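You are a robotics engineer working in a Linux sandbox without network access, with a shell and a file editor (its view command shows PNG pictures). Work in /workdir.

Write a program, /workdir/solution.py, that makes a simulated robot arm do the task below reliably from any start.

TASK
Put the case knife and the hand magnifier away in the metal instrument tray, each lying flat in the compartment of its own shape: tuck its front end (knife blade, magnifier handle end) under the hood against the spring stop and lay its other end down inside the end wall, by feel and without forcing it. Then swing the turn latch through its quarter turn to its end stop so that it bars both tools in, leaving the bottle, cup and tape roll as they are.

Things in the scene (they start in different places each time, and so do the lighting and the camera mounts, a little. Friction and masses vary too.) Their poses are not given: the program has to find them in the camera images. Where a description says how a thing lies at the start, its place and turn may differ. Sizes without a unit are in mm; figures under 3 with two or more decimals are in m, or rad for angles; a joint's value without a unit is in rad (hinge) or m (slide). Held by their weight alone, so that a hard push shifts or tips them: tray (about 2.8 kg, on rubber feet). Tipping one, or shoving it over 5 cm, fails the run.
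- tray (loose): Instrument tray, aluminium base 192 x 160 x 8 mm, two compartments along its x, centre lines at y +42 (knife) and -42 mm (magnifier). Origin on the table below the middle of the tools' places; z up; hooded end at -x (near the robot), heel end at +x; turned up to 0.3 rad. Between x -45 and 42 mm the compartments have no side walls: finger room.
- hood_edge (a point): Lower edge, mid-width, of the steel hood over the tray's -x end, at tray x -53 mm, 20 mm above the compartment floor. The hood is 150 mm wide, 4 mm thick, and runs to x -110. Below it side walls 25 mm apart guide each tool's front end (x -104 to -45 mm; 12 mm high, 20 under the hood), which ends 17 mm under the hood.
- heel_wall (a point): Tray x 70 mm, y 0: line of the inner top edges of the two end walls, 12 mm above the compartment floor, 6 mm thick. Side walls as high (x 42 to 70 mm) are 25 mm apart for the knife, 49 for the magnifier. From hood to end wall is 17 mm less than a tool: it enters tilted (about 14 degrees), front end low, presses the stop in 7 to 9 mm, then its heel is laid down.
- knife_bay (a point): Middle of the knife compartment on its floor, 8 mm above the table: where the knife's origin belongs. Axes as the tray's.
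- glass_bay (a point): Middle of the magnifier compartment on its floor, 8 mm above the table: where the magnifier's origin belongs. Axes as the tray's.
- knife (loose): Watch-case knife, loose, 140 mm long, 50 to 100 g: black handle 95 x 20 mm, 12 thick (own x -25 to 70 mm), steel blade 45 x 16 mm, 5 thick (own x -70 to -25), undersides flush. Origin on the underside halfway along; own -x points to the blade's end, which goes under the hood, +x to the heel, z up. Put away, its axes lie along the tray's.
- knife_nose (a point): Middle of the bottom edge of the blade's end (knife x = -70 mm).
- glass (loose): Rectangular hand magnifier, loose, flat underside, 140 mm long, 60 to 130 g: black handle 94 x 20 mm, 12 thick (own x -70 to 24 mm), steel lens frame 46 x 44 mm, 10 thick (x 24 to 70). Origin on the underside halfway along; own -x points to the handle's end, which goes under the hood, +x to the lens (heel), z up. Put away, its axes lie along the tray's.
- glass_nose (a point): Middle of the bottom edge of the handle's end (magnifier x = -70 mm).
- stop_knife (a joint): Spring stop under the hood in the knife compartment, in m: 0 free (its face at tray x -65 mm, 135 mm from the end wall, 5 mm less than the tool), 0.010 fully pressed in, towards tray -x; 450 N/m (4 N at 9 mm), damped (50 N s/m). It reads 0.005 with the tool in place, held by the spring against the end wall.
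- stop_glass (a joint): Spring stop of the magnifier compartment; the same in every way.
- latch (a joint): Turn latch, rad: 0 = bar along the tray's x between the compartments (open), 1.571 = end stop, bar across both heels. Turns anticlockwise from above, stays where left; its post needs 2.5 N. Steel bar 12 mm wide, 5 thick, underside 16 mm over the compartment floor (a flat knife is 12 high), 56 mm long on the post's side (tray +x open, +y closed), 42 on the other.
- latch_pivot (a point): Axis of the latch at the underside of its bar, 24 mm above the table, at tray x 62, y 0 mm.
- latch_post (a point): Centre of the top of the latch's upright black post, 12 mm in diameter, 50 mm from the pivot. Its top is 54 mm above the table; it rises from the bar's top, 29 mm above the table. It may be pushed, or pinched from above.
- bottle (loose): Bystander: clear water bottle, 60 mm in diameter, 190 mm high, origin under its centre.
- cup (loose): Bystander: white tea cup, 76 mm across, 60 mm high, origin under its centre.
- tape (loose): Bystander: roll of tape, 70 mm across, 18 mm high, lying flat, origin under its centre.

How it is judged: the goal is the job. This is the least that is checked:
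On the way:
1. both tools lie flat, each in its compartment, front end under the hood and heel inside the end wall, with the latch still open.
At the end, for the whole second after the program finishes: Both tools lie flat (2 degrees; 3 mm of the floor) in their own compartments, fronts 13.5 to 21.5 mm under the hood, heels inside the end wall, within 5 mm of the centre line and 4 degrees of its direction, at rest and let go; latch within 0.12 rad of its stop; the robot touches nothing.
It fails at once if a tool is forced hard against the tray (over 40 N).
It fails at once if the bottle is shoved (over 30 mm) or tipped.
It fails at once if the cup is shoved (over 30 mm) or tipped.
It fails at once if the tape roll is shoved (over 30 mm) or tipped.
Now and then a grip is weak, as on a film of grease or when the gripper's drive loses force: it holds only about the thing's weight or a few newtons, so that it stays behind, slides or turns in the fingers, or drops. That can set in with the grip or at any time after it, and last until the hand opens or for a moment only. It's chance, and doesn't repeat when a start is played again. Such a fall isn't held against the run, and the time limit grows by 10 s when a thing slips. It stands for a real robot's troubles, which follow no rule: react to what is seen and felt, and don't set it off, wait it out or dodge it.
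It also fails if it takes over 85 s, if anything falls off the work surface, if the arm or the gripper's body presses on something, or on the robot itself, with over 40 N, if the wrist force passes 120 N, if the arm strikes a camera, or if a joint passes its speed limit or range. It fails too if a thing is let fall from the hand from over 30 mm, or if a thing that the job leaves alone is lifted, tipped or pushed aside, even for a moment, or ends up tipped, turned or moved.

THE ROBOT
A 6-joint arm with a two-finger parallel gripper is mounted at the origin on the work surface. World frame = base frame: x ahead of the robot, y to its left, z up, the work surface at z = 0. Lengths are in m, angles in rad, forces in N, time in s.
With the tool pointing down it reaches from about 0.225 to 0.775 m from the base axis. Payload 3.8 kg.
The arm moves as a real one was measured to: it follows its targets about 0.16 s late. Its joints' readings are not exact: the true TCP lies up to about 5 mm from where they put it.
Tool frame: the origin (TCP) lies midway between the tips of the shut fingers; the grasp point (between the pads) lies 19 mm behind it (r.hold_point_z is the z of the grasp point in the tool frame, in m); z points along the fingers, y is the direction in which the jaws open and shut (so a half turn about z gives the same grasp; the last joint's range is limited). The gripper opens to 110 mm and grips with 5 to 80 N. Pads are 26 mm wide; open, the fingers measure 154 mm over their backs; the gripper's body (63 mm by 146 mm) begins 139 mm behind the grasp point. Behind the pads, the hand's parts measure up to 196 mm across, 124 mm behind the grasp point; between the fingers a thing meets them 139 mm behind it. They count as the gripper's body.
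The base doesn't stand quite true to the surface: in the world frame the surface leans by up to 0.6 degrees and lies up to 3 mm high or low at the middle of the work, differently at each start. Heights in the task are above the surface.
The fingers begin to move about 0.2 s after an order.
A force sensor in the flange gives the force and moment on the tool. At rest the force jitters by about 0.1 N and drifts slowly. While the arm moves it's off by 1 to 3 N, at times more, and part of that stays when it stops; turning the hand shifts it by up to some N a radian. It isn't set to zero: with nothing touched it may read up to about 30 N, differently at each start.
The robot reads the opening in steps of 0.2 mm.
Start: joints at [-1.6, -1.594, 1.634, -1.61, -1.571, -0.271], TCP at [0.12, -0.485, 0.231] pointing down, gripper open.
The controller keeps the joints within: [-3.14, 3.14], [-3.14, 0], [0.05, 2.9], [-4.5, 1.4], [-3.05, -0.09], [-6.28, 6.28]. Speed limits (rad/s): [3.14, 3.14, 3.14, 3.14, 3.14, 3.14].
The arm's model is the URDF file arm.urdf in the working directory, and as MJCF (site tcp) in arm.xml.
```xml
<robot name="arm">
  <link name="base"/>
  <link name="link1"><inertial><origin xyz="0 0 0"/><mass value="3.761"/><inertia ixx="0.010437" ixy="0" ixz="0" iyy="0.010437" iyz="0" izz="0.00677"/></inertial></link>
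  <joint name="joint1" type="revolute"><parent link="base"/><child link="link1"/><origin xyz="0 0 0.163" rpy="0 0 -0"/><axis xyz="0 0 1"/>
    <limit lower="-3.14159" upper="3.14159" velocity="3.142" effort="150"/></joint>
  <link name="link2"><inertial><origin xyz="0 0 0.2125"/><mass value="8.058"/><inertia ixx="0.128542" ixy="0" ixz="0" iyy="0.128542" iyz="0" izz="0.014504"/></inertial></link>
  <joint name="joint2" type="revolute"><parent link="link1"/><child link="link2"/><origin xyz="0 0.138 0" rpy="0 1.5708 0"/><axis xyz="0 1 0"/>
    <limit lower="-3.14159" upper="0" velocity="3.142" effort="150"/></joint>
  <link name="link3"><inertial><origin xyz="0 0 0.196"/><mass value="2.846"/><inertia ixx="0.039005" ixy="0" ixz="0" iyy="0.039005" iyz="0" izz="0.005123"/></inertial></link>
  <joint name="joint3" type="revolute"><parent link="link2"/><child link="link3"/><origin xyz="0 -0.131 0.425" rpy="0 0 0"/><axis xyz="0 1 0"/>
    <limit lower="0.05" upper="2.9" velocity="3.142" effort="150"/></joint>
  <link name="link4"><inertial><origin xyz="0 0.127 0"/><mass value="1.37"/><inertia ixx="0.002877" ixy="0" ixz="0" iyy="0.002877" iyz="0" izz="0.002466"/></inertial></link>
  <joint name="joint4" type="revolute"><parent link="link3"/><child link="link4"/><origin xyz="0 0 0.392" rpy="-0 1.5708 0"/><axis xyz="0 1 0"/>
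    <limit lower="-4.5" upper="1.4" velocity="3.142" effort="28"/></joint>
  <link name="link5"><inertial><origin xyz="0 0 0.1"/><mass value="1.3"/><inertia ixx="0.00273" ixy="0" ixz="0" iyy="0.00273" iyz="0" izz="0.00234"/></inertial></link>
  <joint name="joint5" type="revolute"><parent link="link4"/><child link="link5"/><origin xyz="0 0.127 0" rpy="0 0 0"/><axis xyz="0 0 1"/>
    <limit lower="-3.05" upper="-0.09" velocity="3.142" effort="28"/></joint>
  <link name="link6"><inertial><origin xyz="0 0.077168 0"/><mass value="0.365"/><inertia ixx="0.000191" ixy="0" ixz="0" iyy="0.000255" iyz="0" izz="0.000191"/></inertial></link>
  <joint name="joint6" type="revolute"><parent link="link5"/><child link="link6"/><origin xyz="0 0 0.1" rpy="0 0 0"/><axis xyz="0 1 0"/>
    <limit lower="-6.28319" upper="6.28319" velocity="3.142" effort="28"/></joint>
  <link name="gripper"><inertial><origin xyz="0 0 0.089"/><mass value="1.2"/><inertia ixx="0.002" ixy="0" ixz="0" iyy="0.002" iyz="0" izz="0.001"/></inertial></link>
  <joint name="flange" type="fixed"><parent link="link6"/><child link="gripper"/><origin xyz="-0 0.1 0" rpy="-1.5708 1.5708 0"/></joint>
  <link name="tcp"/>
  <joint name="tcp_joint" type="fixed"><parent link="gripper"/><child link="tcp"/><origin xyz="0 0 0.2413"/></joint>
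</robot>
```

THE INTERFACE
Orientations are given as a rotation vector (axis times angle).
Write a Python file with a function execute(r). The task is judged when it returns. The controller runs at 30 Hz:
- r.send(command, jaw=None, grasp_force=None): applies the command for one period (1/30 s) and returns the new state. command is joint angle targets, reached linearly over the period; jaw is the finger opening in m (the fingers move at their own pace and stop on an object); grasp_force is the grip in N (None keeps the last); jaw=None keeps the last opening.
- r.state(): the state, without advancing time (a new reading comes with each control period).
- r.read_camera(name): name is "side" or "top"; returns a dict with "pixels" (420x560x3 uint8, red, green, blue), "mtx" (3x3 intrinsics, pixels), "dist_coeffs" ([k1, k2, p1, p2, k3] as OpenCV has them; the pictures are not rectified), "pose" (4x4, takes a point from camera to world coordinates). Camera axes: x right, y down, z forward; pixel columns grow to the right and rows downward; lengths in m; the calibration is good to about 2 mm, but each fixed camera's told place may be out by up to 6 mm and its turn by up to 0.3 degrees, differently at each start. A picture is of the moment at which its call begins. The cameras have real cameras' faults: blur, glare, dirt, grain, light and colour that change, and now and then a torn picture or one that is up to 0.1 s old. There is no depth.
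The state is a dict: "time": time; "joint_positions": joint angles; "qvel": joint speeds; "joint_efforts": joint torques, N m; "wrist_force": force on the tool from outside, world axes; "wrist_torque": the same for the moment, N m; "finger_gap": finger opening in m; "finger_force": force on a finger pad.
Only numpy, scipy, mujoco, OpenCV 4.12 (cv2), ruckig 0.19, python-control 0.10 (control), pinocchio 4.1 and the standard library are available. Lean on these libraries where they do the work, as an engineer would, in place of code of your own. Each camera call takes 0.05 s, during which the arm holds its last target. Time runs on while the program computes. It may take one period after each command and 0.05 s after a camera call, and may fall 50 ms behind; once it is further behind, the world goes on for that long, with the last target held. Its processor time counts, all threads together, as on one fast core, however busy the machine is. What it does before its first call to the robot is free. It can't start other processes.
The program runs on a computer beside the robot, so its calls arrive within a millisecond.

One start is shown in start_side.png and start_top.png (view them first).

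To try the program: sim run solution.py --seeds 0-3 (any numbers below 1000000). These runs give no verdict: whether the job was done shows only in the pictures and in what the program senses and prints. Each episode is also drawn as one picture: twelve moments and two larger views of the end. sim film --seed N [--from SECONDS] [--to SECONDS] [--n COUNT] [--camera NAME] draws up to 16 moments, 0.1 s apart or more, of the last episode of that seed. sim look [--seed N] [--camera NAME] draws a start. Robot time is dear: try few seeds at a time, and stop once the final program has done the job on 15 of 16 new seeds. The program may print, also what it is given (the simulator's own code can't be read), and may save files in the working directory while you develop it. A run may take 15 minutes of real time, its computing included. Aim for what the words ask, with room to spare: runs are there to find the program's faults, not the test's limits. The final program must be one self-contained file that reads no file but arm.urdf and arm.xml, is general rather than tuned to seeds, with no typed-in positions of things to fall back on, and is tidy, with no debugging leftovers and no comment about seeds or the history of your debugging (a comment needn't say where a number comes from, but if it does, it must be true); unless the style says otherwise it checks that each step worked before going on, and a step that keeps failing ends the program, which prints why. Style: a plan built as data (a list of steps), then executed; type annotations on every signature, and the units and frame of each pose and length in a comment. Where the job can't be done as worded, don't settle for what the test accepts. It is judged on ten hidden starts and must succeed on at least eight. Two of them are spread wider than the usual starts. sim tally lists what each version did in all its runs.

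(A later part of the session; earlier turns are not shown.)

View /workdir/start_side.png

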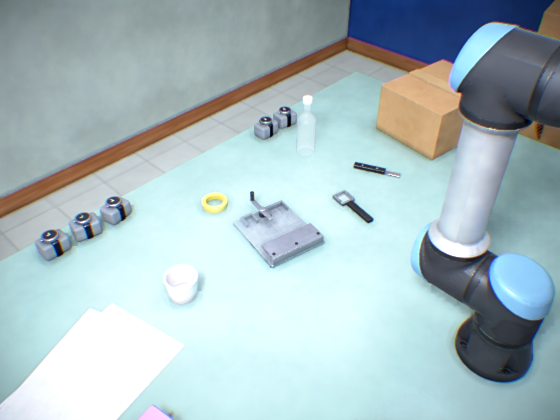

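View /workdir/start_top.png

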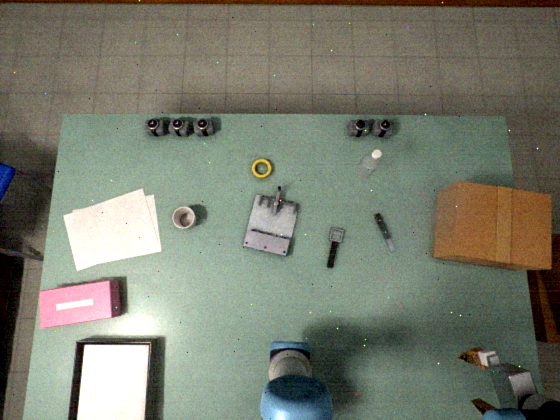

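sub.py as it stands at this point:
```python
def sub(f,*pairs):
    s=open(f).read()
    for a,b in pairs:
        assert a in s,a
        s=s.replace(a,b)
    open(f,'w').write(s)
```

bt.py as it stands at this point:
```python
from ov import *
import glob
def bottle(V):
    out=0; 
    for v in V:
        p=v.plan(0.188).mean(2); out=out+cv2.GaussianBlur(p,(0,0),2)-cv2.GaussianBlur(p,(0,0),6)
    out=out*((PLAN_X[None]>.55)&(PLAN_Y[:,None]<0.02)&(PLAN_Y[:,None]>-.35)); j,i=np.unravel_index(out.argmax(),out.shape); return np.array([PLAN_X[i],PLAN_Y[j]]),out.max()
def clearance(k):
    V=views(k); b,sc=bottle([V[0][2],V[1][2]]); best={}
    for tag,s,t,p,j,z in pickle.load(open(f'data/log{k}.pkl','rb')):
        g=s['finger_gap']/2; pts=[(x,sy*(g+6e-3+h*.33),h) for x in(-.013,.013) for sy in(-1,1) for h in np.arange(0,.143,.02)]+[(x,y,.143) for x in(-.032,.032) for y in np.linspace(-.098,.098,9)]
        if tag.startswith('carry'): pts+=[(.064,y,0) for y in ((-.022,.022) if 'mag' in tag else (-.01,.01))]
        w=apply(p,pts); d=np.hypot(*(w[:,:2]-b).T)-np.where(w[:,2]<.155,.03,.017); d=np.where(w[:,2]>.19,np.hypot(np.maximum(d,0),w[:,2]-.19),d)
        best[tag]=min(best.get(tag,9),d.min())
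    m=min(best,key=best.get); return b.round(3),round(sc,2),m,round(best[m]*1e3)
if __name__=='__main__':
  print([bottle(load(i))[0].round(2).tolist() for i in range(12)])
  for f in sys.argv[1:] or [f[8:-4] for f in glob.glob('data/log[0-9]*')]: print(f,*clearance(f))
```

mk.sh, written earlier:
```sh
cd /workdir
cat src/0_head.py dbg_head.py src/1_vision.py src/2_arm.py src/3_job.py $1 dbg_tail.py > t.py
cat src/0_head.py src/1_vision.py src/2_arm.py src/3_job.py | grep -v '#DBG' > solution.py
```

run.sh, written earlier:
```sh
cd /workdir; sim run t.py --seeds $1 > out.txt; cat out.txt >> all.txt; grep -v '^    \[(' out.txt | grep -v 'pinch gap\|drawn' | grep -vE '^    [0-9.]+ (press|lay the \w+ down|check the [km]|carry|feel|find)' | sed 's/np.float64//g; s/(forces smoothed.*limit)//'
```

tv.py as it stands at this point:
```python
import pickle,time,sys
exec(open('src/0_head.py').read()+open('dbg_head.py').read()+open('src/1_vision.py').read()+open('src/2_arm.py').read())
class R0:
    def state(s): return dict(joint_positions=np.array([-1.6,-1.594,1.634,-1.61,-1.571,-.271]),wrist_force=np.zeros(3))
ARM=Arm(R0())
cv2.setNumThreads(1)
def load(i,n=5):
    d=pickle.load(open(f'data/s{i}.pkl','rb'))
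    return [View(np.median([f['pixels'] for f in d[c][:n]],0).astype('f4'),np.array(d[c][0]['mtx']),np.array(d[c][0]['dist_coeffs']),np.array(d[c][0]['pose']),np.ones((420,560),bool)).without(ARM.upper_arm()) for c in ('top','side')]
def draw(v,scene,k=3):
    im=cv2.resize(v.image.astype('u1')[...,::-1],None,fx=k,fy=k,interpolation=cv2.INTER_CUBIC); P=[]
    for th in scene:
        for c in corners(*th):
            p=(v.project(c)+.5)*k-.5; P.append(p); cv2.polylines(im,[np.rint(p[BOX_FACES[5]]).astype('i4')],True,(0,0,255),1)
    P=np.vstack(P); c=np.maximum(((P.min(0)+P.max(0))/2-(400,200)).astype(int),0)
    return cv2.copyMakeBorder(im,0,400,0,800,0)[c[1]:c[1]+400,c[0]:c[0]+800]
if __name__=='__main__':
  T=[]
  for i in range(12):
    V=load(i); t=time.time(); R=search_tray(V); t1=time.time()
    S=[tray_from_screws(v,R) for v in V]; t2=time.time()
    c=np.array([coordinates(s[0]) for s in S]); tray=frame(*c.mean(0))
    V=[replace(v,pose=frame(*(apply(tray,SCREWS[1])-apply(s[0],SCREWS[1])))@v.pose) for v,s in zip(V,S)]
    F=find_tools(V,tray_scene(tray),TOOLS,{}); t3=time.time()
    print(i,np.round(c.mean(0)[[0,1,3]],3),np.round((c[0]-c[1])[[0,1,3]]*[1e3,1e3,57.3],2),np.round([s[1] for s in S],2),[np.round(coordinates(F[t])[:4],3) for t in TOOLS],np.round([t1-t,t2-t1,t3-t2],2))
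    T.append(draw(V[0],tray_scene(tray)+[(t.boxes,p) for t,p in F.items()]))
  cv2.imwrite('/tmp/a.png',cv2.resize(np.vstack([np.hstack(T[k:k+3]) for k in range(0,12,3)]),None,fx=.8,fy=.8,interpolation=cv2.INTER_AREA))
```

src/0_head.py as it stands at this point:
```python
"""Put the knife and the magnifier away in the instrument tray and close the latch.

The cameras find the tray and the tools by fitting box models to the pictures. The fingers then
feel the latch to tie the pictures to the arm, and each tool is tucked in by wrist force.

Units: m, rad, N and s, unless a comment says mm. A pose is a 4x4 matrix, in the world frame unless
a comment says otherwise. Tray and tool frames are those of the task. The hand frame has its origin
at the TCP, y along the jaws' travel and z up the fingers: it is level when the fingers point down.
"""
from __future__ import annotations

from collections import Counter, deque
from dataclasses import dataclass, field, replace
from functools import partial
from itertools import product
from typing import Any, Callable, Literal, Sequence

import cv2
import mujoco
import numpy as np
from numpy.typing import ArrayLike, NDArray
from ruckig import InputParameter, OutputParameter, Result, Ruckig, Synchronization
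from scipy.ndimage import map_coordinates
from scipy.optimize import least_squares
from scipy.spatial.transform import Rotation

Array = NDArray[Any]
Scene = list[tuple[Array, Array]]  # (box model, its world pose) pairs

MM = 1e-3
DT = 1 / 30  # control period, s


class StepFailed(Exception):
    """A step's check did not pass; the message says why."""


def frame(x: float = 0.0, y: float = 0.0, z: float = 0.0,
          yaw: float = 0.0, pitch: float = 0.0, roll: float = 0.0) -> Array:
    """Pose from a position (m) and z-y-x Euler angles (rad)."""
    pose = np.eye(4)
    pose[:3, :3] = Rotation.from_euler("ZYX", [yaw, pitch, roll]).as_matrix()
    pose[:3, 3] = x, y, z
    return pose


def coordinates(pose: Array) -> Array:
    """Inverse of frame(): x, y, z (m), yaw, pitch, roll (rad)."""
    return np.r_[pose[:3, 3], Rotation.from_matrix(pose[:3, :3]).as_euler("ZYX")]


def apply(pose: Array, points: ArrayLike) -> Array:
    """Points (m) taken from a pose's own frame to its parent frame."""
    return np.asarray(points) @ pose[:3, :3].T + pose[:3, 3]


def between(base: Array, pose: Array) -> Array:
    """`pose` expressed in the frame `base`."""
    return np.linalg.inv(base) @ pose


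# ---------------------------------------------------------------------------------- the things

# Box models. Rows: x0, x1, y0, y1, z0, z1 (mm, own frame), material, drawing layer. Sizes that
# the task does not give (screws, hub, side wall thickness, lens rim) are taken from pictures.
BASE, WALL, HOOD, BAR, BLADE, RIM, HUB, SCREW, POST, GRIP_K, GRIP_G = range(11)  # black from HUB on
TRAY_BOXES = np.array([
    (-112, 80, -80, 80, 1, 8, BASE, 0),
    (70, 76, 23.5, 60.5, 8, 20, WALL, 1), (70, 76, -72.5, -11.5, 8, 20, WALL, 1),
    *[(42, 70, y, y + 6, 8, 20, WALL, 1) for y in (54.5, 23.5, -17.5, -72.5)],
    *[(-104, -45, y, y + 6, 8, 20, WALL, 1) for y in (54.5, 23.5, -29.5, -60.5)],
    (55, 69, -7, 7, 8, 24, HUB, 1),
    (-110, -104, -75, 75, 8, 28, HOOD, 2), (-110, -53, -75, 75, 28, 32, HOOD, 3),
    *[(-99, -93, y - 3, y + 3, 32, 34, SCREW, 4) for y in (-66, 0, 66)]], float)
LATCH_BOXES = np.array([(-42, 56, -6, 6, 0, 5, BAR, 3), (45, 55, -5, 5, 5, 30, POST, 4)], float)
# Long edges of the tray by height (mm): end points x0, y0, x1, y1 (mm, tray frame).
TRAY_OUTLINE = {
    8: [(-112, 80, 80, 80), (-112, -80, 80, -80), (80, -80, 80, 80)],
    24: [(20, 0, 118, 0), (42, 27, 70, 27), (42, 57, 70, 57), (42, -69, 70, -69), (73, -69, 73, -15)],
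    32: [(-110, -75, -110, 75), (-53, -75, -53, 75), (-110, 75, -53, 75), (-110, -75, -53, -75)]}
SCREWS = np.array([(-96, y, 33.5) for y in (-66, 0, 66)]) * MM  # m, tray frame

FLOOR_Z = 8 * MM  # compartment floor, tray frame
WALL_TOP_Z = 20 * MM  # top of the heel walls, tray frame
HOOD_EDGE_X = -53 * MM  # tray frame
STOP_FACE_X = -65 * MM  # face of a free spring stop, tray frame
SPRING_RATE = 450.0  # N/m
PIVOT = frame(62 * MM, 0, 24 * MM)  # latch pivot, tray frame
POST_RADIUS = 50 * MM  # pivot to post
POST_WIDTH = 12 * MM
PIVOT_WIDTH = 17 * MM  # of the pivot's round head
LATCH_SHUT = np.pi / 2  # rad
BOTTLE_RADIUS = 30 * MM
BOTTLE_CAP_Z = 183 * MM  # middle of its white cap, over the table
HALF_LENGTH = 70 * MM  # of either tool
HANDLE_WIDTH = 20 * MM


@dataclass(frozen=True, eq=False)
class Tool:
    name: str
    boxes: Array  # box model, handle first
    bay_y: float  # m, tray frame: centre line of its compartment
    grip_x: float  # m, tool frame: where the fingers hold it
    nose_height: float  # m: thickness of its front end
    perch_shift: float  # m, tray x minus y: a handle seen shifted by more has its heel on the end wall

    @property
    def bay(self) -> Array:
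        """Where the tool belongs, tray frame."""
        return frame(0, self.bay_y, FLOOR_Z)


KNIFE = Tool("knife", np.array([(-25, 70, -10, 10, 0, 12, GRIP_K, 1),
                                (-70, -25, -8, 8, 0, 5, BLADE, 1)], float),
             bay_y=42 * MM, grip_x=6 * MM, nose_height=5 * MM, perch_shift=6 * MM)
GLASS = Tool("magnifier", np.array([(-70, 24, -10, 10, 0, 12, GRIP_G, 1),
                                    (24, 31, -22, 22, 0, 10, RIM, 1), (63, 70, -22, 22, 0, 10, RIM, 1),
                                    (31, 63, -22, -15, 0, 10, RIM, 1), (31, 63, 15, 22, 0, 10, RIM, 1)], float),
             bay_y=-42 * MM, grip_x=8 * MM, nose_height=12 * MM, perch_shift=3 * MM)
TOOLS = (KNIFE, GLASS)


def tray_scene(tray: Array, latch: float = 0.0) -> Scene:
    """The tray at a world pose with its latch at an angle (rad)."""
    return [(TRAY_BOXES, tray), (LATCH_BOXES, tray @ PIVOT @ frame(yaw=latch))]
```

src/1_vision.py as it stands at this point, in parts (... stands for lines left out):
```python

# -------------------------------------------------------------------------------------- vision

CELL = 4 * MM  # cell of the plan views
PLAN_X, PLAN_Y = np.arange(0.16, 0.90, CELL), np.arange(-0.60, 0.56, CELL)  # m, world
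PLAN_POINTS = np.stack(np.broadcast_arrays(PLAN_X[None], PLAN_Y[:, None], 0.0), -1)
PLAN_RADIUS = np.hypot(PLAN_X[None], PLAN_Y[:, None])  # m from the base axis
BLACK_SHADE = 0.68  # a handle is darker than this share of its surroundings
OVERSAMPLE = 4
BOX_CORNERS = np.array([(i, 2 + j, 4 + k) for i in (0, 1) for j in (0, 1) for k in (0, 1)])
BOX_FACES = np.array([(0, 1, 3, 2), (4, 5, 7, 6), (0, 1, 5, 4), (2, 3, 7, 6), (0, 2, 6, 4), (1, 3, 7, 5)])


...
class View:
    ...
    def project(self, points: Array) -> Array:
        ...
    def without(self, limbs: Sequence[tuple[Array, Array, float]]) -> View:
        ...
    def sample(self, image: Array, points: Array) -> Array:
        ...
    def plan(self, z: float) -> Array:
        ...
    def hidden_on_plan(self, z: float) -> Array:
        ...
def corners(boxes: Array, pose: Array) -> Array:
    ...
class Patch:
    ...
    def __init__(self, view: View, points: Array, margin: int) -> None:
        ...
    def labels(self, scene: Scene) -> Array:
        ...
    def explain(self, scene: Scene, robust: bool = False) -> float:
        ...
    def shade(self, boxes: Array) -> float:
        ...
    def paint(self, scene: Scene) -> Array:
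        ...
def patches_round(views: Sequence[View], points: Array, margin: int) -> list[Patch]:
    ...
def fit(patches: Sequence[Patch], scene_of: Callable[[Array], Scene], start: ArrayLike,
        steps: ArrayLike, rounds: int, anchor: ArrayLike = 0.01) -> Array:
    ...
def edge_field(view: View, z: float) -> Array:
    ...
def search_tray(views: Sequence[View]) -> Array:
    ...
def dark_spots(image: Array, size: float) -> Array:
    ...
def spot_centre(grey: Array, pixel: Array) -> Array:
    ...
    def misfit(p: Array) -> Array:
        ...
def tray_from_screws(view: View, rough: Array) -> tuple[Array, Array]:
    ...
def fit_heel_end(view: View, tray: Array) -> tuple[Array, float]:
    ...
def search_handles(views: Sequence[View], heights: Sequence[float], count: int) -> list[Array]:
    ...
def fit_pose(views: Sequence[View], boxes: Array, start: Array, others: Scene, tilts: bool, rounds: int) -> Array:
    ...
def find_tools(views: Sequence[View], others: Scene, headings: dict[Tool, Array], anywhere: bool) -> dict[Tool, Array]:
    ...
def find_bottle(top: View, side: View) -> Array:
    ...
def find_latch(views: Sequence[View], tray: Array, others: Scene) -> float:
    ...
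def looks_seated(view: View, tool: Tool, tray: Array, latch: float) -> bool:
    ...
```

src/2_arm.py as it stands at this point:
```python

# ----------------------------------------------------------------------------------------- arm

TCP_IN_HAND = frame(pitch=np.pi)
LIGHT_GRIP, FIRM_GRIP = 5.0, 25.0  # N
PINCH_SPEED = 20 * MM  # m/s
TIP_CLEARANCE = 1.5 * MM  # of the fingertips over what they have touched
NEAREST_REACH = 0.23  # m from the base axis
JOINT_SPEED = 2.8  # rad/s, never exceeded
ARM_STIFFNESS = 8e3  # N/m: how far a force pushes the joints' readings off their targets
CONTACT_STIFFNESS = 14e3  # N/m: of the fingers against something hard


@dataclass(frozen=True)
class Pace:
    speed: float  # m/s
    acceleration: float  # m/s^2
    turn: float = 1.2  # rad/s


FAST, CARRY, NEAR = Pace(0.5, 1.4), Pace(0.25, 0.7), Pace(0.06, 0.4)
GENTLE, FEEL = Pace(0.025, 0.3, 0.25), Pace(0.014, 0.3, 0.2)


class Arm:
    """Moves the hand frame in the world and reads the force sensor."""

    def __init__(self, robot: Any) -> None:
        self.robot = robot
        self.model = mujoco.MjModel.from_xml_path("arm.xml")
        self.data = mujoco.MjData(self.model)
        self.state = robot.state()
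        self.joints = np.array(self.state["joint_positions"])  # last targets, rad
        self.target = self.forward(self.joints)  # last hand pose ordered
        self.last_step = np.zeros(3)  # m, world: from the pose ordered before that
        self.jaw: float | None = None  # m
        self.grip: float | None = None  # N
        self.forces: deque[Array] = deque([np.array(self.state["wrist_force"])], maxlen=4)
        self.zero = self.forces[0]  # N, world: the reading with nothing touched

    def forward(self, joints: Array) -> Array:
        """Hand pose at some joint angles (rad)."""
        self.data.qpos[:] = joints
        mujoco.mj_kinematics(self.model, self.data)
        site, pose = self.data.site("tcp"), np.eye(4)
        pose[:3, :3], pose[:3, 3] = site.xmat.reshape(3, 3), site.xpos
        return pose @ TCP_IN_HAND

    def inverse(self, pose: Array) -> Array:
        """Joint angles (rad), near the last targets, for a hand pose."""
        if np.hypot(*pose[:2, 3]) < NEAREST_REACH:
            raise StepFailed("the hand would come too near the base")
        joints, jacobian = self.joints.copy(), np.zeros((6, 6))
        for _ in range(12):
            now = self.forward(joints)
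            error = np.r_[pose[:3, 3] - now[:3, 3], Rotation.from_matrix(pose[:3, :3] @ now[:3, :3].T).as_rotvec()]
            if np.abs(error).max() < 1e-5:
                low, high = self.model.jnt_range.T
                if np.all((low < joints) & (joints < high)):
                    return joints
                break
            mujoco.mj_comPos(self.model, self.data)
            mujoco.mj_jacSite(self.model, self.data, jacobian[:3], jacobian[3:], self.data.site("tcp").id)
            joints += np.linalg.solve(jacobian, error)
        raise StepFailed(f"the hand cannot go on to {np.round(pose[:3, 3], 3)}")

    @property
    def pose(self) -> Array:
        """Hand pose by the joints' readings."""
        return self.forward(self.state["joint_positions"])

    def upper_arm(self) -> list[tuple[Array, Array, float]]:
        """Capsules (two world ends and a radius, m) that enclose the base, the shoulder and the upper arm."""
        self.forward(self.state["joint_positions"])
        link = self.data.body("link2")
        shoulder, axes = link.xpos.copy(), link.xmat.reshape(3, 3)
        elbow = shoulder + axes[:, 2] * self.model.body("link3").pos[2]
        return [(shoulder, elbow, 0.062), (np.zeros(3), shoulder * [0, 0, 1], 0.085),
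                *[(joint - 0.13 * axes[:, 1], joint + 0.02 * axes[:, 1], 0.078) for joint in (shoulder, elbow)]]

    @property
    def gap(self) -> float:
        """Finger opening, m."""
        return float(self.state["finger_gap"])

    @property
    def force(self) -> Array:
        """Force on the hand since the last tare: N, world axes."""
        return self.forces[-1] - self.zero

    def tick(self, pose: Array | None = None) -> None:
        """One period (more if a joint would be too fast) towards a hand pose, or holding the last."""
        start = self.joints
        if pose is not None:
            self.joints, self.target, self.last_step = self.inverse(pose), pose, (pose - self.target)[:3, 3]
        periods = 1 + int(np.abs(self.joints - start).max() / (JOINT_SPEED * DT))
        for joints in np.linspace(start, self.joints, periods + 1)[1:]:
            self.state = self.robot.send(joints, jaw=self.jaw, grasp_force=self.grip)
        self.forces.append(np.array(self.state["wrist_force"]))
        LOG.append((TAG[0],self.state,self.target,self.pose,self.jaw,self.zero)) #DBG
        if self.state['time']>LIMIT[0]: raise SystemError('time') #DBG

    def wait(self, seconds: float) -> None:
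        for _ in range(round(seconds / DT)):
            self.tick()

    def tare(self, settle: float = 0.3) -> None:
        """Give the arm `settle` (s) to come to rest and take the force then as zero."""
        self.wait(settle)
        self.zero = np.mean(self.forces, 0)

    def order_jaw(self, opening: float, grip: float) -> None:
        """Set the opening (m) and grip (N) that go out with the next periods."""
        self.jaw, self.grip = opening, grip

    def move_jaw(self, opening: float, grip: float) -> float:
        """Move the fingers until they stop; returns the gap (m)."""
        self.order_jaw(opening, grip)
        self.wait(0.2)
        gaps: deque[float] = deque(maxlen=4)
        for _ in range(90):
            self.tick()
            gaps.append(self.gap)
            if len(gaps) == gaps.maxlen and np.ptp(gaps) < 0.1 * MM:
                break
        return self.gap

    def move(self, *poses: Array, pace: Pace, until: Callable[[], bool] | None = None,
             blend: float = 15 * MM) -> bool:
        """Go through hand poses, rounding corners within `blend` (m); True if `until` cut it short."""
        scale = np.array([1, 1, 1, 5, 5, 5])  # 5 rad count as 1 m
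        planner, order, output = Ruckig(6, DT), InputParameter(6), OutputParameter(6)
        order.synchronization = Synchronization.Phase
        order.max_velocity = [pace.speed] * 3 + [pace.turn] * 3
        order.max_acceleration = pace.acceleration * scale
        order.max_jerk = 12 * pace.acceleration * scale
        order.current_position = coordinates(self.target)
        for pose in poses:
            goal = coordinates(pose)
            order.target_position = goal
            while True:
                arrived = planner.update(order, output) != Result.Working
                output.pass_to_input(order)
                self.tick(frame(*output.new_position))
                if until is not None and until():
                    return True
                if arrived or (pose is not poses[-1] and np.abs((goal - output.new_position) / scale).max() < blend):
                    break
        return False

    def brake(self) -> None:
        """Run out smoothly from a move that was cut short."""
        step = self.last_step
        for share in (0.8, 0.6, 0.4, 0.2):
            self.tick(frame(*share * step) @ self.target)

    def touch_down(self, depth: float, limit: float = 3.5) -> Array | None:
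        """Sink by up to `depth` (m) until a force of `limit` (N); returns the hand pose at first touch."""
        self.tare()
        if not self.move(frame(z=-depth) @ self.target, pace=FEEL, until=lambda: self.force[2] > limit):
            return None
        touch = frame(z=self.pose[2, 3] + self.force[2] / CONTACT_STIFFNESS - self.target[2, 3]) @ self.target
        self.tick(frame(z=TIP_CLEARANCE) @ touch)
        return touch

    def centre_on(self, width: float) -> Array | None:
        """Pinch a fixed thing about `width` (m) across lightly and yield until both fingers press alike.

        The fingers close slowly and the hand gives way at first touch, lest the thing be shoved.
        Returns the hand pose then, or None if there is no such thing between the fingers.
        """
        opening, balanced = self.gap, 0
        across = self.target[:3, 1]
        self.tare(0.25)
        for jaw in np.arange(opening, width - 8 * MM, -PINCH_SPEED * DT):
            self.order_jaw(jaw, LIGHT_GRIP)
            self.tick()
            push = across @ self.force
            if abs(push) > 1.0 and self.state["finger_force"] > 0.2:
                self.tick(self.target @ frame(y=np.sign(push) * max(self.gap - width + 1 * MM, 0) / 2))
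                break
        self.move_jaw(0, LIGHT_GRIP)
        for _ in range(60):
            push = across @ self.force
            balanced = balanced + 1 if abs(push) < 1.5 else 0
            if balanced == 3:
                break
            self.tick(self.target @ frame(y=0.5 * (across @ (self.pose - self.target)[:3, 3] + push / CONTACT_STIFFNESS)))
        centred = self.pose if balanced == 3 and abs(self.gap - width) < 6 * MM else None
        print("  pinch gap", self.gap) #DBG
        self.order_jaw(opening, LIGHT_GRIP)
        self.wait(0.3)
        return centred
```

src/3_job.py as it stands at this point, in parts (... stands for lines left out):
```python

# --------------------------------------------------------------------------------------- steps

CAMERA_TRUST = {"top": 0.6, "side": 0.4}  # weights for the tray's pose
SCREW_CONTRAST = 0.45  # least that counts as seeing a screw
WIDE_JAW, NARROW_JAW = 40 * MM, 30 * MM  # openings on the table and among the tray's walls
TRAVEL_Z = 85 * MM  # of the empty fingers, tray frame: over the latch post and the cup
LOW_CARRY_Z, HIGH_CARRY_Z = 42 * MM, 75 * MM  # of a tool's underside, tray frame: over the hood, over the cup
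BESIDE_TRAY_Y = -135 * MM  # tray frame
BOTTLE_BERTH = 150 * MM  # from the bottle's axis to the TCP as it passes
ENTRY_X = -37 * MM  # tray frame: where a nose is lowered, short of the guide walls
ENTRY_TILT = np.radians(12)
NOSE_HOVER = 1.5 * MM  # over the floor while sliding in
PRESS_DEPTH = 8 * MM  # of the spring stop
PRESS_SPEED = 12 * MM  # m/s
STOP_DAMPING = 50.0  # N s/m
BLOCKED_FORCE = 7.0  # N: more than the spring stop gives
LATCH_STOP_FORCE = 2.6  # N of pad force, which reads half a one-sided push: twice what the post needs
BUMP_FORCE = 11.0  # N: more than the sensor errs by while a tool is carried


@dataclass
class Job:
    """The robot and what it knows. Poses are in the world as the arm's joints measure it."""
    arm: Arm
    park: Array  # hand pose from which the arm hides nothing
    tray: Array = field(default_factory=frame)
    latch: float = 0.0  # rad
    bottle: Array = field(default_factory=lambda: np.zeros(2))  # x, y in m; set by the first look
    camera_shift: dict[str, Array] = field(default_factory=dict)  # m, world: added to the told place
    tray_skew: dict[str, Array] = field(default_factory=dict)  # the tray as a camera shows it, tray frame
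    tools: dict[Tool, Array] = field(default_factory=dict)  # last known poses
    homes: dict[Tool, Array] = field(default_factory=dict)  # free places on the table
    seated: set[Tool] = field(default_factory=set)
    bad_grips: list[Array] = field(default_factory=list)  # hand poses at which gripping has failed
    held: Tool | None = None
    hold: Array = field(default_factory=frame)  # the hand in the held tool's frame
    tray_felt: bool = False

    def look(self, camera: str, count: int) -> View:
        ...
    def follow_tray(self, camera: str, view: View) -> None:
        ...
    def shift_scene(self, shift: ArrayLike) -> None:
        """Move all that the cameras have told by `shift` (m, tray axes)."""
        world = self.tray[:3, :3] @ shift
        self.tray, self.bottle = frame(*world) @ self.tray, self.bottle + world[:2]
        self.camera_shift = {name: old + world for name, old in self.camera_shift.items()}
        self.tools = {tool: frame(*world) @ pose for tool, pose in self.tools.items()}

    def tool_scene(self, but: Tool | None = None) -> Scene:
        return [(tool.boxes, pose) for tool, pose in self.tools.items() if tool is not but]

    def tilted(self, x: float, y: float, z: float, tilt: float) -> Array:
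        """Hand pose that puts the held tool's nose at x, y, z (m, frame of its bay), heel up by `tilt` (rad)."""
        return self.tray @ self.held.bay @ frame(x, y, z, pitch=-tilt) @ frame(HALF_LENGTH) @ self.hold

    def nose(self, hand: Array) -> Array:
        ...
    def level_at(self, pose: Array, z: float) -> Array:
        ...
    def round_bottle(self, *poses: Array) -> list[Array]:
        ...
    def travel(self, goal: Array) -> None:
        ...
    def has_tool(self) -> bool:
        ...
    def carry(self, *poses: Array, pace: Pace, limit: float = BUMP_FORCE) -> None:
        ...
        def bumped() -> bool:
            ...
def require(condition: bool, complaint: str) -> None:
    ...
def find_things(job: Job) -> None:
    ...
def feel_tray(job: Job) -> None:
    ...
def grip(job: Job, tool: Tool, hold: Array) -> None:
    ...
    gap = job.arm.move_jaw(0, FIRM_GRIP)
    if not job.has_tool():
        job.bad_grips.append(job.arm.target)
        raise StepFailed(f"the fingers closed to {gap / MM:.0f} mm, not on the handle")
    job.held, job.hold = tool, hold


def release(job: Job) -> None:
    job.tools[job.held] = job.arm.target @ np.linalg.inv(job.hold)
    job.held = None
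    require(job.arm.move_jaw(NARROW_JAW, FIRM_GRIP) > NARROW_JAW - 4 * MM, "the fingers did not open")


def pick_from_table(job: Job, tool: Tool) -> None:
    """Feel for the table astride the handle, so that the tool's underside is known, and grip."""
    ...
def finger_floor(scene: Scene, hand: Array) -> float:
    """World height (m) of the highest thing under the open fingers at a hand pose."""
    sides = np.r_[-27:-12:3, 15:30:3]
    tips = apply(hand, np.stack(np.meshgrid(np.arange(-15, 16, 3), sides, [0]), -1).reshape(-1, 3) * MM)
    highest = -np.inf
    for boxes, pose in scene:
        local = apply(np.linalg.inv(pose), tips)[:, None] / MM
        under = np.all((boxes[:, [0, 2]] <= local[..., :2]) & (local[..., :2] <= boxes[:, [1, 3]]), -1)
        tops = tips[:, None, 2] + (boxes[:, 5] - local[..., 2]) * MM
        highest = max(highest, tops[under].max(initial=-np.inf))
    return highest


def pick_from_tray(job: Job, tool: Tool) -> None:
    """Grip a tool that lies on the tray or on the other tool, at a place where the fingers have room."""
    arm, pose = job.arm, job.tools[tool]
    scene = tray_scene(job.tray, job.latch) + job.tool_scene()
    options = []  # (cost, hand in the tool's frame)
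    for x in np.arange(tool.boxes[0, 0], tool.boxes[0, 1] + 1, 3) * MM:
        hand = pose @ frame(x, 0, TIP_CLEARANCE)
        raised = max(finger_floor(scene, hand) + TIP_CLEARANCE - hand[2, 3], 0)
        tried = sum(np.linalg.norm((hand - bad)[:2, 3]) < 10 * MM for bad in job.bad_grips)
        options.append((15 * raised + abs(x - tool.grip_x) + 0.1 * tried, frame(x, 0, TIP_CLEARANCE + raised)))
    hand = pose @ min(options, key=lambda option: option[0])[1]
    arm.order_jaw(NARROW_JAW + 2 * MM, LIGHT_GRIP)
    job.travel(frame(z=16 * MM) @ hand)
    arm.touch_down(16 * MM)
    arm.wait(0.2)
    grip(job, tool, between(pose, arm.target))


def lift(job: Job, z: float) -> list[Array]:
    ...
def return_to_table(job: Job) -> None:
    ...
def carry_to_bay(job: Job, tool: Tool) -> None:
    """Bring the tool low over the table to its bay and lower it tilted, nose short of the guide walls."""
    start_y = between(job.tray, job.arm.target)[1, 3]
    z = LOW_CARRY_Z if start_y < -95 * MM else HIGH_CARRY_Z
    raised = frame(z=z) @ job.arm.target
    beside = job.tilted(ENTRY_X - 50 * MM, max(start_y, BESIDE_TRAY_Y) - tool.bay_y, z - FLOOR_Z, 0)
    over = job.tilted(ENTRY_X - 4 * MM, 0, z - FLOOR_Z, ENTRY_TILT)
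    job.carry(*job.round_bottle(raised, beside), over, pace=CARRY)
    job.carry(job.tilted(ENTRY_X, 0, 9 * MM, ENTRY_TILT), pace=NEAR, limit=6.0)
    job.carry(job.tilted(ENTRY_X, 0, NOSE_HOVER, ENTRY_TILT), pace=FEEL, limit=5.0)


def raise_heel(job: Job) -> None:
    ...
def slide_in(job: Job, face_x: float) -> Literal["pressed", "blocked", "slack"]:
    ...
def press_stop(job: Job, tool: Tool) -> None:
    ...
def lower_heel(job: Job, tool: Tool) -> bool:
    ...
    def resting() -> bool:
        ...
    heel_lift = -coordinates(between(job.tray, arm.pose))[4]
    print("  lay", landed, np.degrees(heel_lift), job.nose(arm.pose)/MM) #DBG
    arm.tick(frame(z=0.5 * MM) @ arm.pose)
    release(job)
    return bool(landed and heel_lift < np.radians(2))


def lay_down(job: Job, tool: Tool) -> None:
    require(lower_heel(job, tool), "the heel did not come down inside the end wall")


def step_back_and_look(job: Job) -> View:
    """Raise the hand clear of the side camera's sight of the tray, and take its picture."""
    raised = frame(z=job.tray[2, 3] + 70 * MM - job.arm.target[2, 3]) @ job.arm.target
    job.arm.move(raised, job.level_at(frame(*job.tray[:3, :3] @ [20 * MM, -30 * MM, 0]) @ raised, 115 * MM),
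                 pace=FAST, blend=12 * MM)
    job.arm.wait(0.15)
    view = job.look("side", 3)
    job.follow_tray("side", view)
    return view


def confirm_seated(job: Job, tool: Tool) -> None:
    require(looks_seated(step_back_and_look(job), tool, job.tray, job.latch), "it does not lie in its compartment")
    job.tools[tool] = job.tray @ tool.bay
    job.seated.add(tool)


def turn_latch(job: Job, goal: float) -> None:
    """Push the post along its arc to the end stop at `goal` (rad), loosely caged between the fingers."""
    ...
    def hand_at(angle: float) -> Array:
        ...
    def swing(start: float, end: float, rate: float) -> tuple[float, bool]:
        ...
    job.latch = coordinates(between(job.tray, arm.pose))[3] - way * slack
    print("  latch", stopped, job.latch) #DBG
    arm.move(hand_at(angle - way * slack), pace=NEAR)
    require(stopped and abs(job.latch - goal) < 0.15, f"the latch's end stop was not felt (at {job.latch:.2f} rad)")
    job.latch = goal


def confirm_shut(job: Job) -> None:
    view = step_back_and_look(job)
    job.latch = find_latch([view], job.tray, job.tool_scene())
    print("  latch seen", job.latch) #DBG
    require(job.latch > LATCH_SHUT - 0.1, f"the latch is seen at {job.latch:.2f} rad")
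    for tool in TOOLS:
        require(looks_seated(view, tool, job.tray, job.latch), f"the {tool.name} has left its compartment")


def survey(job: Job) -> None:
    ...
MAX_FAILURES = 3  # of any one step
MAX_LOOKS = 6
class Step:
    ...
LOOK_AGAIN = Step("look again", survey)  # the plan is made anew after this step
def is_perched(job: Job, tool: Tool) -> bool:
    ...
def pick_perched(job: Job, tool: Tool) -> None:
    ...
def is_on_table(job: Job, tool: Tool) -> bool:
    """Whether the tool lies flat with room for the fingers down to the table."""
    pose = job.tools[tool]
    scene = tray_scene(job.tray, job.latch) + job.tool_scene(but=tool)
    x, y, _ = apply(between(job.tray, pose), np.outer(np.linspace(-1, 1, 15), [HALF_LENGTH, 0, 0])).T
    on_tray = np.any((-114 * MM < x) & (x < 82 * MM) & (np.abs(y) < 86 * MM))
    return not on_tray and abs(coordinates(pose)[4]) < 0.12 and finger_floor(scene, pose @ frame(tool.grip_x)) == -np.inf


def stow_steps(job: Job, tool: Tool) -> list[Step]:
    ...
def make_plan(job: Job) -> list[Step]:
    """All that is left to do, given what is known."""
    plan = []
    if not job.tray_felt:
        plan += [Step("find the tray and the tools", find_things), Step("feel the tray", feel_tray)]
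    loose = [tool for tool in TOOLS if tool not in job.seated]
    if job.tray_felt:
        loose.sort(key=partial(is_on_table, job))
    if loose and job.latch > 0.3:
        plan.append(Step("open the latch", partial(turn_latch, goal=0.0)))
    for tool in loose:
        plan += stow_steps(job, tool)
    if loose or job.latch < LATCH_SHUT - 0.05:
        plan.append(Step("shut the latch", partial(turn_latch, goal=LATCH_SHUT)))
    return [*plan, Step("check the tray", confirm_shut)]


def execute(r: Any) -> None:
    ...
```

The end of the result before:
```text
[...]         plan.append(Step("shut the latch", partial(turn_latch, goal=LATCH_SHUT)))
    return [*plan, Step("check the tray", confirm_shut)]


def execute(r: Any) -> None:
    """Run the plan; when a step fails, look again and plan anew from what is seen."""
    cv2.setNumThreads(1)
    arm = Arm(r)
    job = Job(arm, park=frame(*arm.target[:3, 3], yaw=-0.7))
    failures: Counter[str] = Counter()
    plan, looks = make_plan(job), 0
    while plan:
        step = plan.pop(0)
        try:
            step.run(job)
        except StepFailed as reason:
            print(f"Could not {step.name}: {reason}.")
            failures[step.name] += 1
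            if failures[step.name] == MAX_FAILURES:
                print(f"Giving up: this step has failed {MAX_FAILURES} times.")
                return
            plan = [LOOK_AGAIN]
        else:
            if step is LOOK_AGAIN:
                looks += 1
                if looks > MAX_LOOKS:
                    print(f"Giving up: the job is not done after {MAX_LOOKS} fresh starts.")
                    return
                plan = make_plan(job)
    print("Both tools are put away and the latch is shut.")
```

```bash
cd /workdir; python3 - <<'E'
from sub import sub
sub('src/0_head.py',
("8 * MM  # compartment floor, tray frame","8 * MM  # m, tray frame: compartment floor"),
("20 * MM  # top of the heel walls, tray frame","20 * MM  # m, tray frame: top of the heel walls"),
("-53 * MM  # tray frame","-53 * MM  # m, tray frame"),
("-65 * MM  # face of a free spring stop, tray frame","-65 * MM  # m, tray frame: face of a free spring stop"),
("  # latch pivot, tray frame","  # pose of the latch's pivot, tray frame"),
("# pivot to post","# m from the pivot to the post"),("POST_WIDTH = 12 * MM\n","POST_WIDTH = 12 * MM  # m\n"),
("# of the pivot's round head","# m, of the pivot's round head"),("BOTTLE_RADIUS = 30 * MM\n","BOTTLE_RADIUS = 30 * MM  # m\n"),
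("# middle of its white cap, over the table","# m over the table: middle of its white cap"),
("# of either tool","# m, of either tool"),("HANDLE_WIDTH = 20 * MM\n","HANDLE_WIDTH = 20 * MM  # m\n"),
("MM = 1e-3\n","MM = 1e-3  # m\n"))
sub('src/1_vision.py',("# cell of the plan views","# m, side of a cell of the plan views"),
("PLAN_Y[:, None], 0.0), -1)\nPLAN_RADIUS","PLAN_Y[:, None], 0.0), -1)  # m, world\nPLAN_RADIUS"))
sub('src/2_arm.py',("# of the fingertips over what","# m, of the fingertips over what"),
("            self.tick(self.target @ frame(y=0.5 * (across @ (self.pose - self.target)[:3, 3] + push / CONTACT_STIFFNESS)))",
"            off_centre = across @ (self.pose - self.target)[:3, 3] + push / CONTACT_STIFFNESS  # m, of the target\n            self.tick(self.target @ frame(y=0.5 * off_centre))"))
sub('src/3_job.py',("# openings on the table and among","# m: openings on the table and among"),
("# of the empty fingers, tray frame: over the latch post and the cup","# m, tray frame: of the empty fingertips, over the latch post and the cup"),
("# of a tool's underside, tray frame: over the hood, over the cup","# m, tray frame: of a tool's underside, over the hood or the cup"),
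("BESIDE_TRAY_Y = -135 * MM  # tray frame","LOW_CARRY_Y = -95 * MM  # m, tray frame: a tool from -y of this can be carried low\nBESIDE_TRAY_Y = -135 * MM  # m, tray frame: where a carried tool lines up with the tray"),
("start_y < -95 * MM","start_y < LOW_CARRY_Y"),
("# from the bottle's axis","# m from the bottle's axis"),("# tray frame: where a nose","# m, tray frame: where a nose"),
("np.radians(12)\n","np.radians(12)  # rad\n"),("# over the floor while","# m over the floor while"),("# of the spring stop\n","# m, of the spring stop\n"),
("# x, y in m; set by the first look","# m, world x and y"),
("    tray: Array = field(default_factory=frame)\n","    tray: Array = field(default_factory=frame)  # pose, set by the first look\n"),
("# free places on the table","# poses of free places on the table"),
("job.latch > 0.3","job.latch > 0.25"),
("    return not on_tray and abs(coordinates(pose)[4]) < 0.12 and finger_floor(scene, pose @ frame(tool.grip_x)) == -np.inf",
 "    has_room = finger_floor(scene, pose @ frame(tool.grip_x)) == -np.inf\n    return bool(not on_tray and has_room and abs(coordinates(pose)[4]) < 0.12)"),
("    sides = np.r_[-27:-12:3, 15:30:3]\n","    sides = np.r_[-27:-12:3, 15:30:3]  # mm, hand frame\n"),
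("def release(job: Job) -> None:\n","def release(job: Job) -> None:\n    \"\"\"Open the fingers and note where the tool was left.\"\"\"\n"),
("def lay_down(job: Job, tool: Tool) -> None:\n","def lay_down(job: Job, tool: Tool) -> None:\n    \"\"\"Lay the heel down inside the end wall.\"\"\"\n"),
("def confirm_seated(job: Job, tool: Tool) -> None:\n","def confirm_seated(job: Job, tool: Tool) -> None:\n    \"\"\"See that the tool has stayed in its compartment.\"\"\"\n"),
("def confirm_shut(job: Job) -> None:\n","def confirm_shut(job: Job) -> None:\n    \"\"\"See that the latch is shut over both tools.\"\"\"\n"),
("    def tool_scene(self, but: Tool | None = None) -> Scene:\n","    def tool_scene(self, but: Tool | None = None) -> Scene:\n        \"\"\"The tools at their last known poses.\"\"\"\n"),
("    arm.touch_down(16 * MM)\n    arm.wait(0.2)","    arm.touch_down(16 * MM)  # stops short if the fingers land on something\n    arm.wait(0.2)"),
)
E
cat > m.py <<'E'
MODES={2150:('none','',0),1152:('drop','knife',-70),20414:('drop','knife',10),69434:('turn','knife',.35)}
E
cat m.py inj.py > mi.py; sh mk.sh mi.py; sh run.sh 102,2,7,8 | grep -v 'tray moved\|  table\|dz dy\|  dx'; python3 bt.py 2150 | tail -1
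```

```text
seed 102: ran (50.26 s, 0.96 s of it while the program computed)
  peaks : {'wrist_N': 10.96, 'joint_speed': 0.75}
  printed:
    INJECT none  0
      tray [ 0.56   0.051 -0.119] [ 0.74 -0.21] [array([ 0.5  , -0.259,  0.001,  0.017]), array([ 0.656, -0.08 , -0.001,  0.023])]
    12.8 pick up the knife
      slide False True 9.9 [ 4.4 -0.2 -0.3] [-76.2  -0.    1.5]
      lay True 0.09542459053878236 [-7.47663669e+01 -4.23878990e-02  1.10537486e-01]
      seated? knife [-0.596  1.965  0.484]
    28.7 pick up the magnifier
      slide False True 8.1 [ 4.3 -0.1 -0.1] [-73.    0.    1.5]
      lay True 0.09859131425982727 [-73.02397319  -0.07623269  -0.47123429]
      seated? magnifier [-0.384 -0.088  0.407]
    42.6 shut the latch
      latch True 1.6146251093357784
    47.9 check the tray
      latch seen 1.5763573508428521
      seated? knife [0.153 2.161 0.395]
      seated? magnifier [-1.354  0.655  0.438]
    Both tools are put away and the latch is shut.
    id 2150 end 49.0
seed 2: ran (73.83 s, 4.53 s of it while the program computed)
  peaks : {'wrist_N': 11.67, 'joint_speed': 0.75}
  printed:
    INJECT drop knife -70
      tray [ 0.577  0.041 -0.25 ] [ 0.76 -0.21] [array([ 0.542, -0.241, -0.005, -0.152]), array([ 0.564, -0.113, -0.003, -0.181])]
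    12.2 pick up the knife
    Could not carry the knife to its compartment: the tool slipped out of the fingers.
    19.2 look again
      seated? knife [-11.804   0.8     0.999]
      seated? magnifier [-6.597  0.395  0.756]
      survey 0.1352732245374805 [('knife', array([ 0.009, -0.023,  0.025,  0.035,  0.098,  0.   ])), ('magnifier', array([ 0.027, -0.154, -0.005,  0.072, -0.014,  0.   ]))]
    23.8 take the knife from where it fell
    27.8 lay the knife on the table
    33.0 look again
      seated? knife [-12.276   1.446   0.993]
      seated? magnifier [-9.854  5.854  1.04 ]
      survey 0.13752977778995032 [('knife', array([ 0.036, -0.283, -0.006,  0.091,  0.004,  0.   ])), ('magnifier', array([ 0.026, -0.153, -0.004,  0.073, -0.014,  0.   ]))]
    37.5 pick up the knife
      slide False True 7.5 [ 4.3  0.3 -0.4] [-73.8   0.    1.5]
      lay True 0.09583036336372266 [-7.23594830e+01 -3.22367045e-02  1.27584826e-01]
      seated? knife [-1.209 -0.431  0.331]
    52.6 pick up the magnifier
      slide False True 6.6 [ 4.2 -0.  -0.8] [-71.4   0.    1.5]
      lay True 0.09123795479759204 [-7.14573942e+01 -4.80908113e-02 -5.44383272e-01]
      seated? magnifier [-0.765  0.678  0.241]
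    66.2 shut the latch
      latch True 1.6239053403738233
    71.5 check the tray
      latch seen 1.5662925446038047
      seated? knife [-0.973 -0.685  0.311]
      seated? magnifier [-2.584  0.706  0.294]
    Both tools are put away and the latch is shut.
    id 1152 end 72.5
seed 7: ran (80.41 s, 2.51 s of it while the program computed)
  peaks : {'wrist_N': 9.91, 'joint_speed': 0.76}
  printed:
    INJECT drop knife 10
      tray [ 0.461  0.207 -0.163] [ 0.74 -0.19] [array([ 0.581, -0.403, -0.004,  0.164]), array([ 0.582, -0.156, -0.002,  0.042])]
    12.5 pick up the knife
    Could not carry the knife to its compartment: the tool slipped out of the fingers.
    21.1 look again
      seated? knife [19.149 -2.644  0.485]
      seated? magnifier [-10.589   3.012   1.032]
      survey 0.0609542560938342 [('knife', array([ 0.023,  0.04 ,  0.016, -0.084, -0.15 , -0.   ])), ('magnifier', array([ 0.178, -0.338, -0.002,  0.209, -0.011,  0.   ]))]
    25.4 take the knife from where it fell
    29.9 lay the knife on the table
    37.8 look again
      seated? knife [-14.996   0.334   0.99 ]
      seated? magnifier [-11.176   2.317   1.024]
      survey 0.06574895875783898 [('knife', array([ 0.218, -0.581, -0.005,  0.318,  0.004,  0.   ])), ('magnifier', array([ 0.179, -0.339, -0.002,  0.204, -0.006,  0.   ]))]
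    41.0 pick up the knife
      slide False True 7.8 [ 4.3 -0.3  0.5] [-74.2   0.    1.5]
      lay True 0.09821171176645334 [-7.26104969e+01 -1.00630034e-02 -1.10714887e-01]
      seated? knife [ 0.045 -0.815  0.387]
    57.7 pick up the magnifier
      slide False True 7.0 [4.3 0.  0.3] [-71.8   0.    1.5]
      lay True 0.0919666127989664 [-7.18423476e+01 -1.57987044e-02 -1.13179359e+00]
      seated? magnifier [-0.065 -0.11   0.333]
    72.8 shut the latch
      latch True 1.6191244388990105
    78.1 check the tray
      latch seen 1.556444612630783
      seated? knife [ 0.158 -0.85   0.343]
      seated? magnifier [-0.457 -0.26   0.287]
    Both tools are put away and the latch is shut.
    id 20414 end 79.0
seed 8: ran (56.46 s, 2.71 s of it while the program computed)
  peaks : {'wrist_N': 22.52, 'joint_speed': 0.75}
  printed:
    INJECT turn knife 0.35
      tray [0.498 0.135 0.174] [ 0.74 -0.2 ] [array([ 0.468, -0.248,  0.   , -0.486]), array([ 0.444, -0.344,  0.001, -0.146])]
    11.7 pick up the knife
      slide False True 5.2 [ 5.3  0.4 -1.5] [-71.8   0.   -0.6]
      lay True 2.26747321069262 [-7.15506823e+01 -1.10956016e-02  9.16026511e-02]
    Could not lay the knife down: the heel did not come down inside the end wall.
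    28.4 look again
      seated? knife [-1.47   1.427  0.353]
      seated? magnifier [-1.066  8.004  1.025]
      survey 0.029847498935362073 [('magnifier', array([-0.136, -0.462,  0.002, -0.324,  0.015,  0.   ]))]
    33.4 pick up the magnifier
      slide False True 10.5 [ 4.2 -0.2  0.1] [-75.4  -0.    1.5]
      lay True 0.09984423149347955 [-75.39769664  -0.08298631  -0.29537834]
      seated? magnifier [-1.26   1.782  0.274]
    48.8 shut the latch
      latch True 1.614720186633581
    54.1 check the tray
      latch seen 1.5511510118960397
      seated? knife [0.119 1.324 0.281]
      seated? magnifier [-1.437  1.907  0.249]
    Both tools are put away and the latch is shut.
    id 69434 end 55.2
4 run
2150 [ 0.74  -0.212] 0.49 pick up the magnifier 25
```

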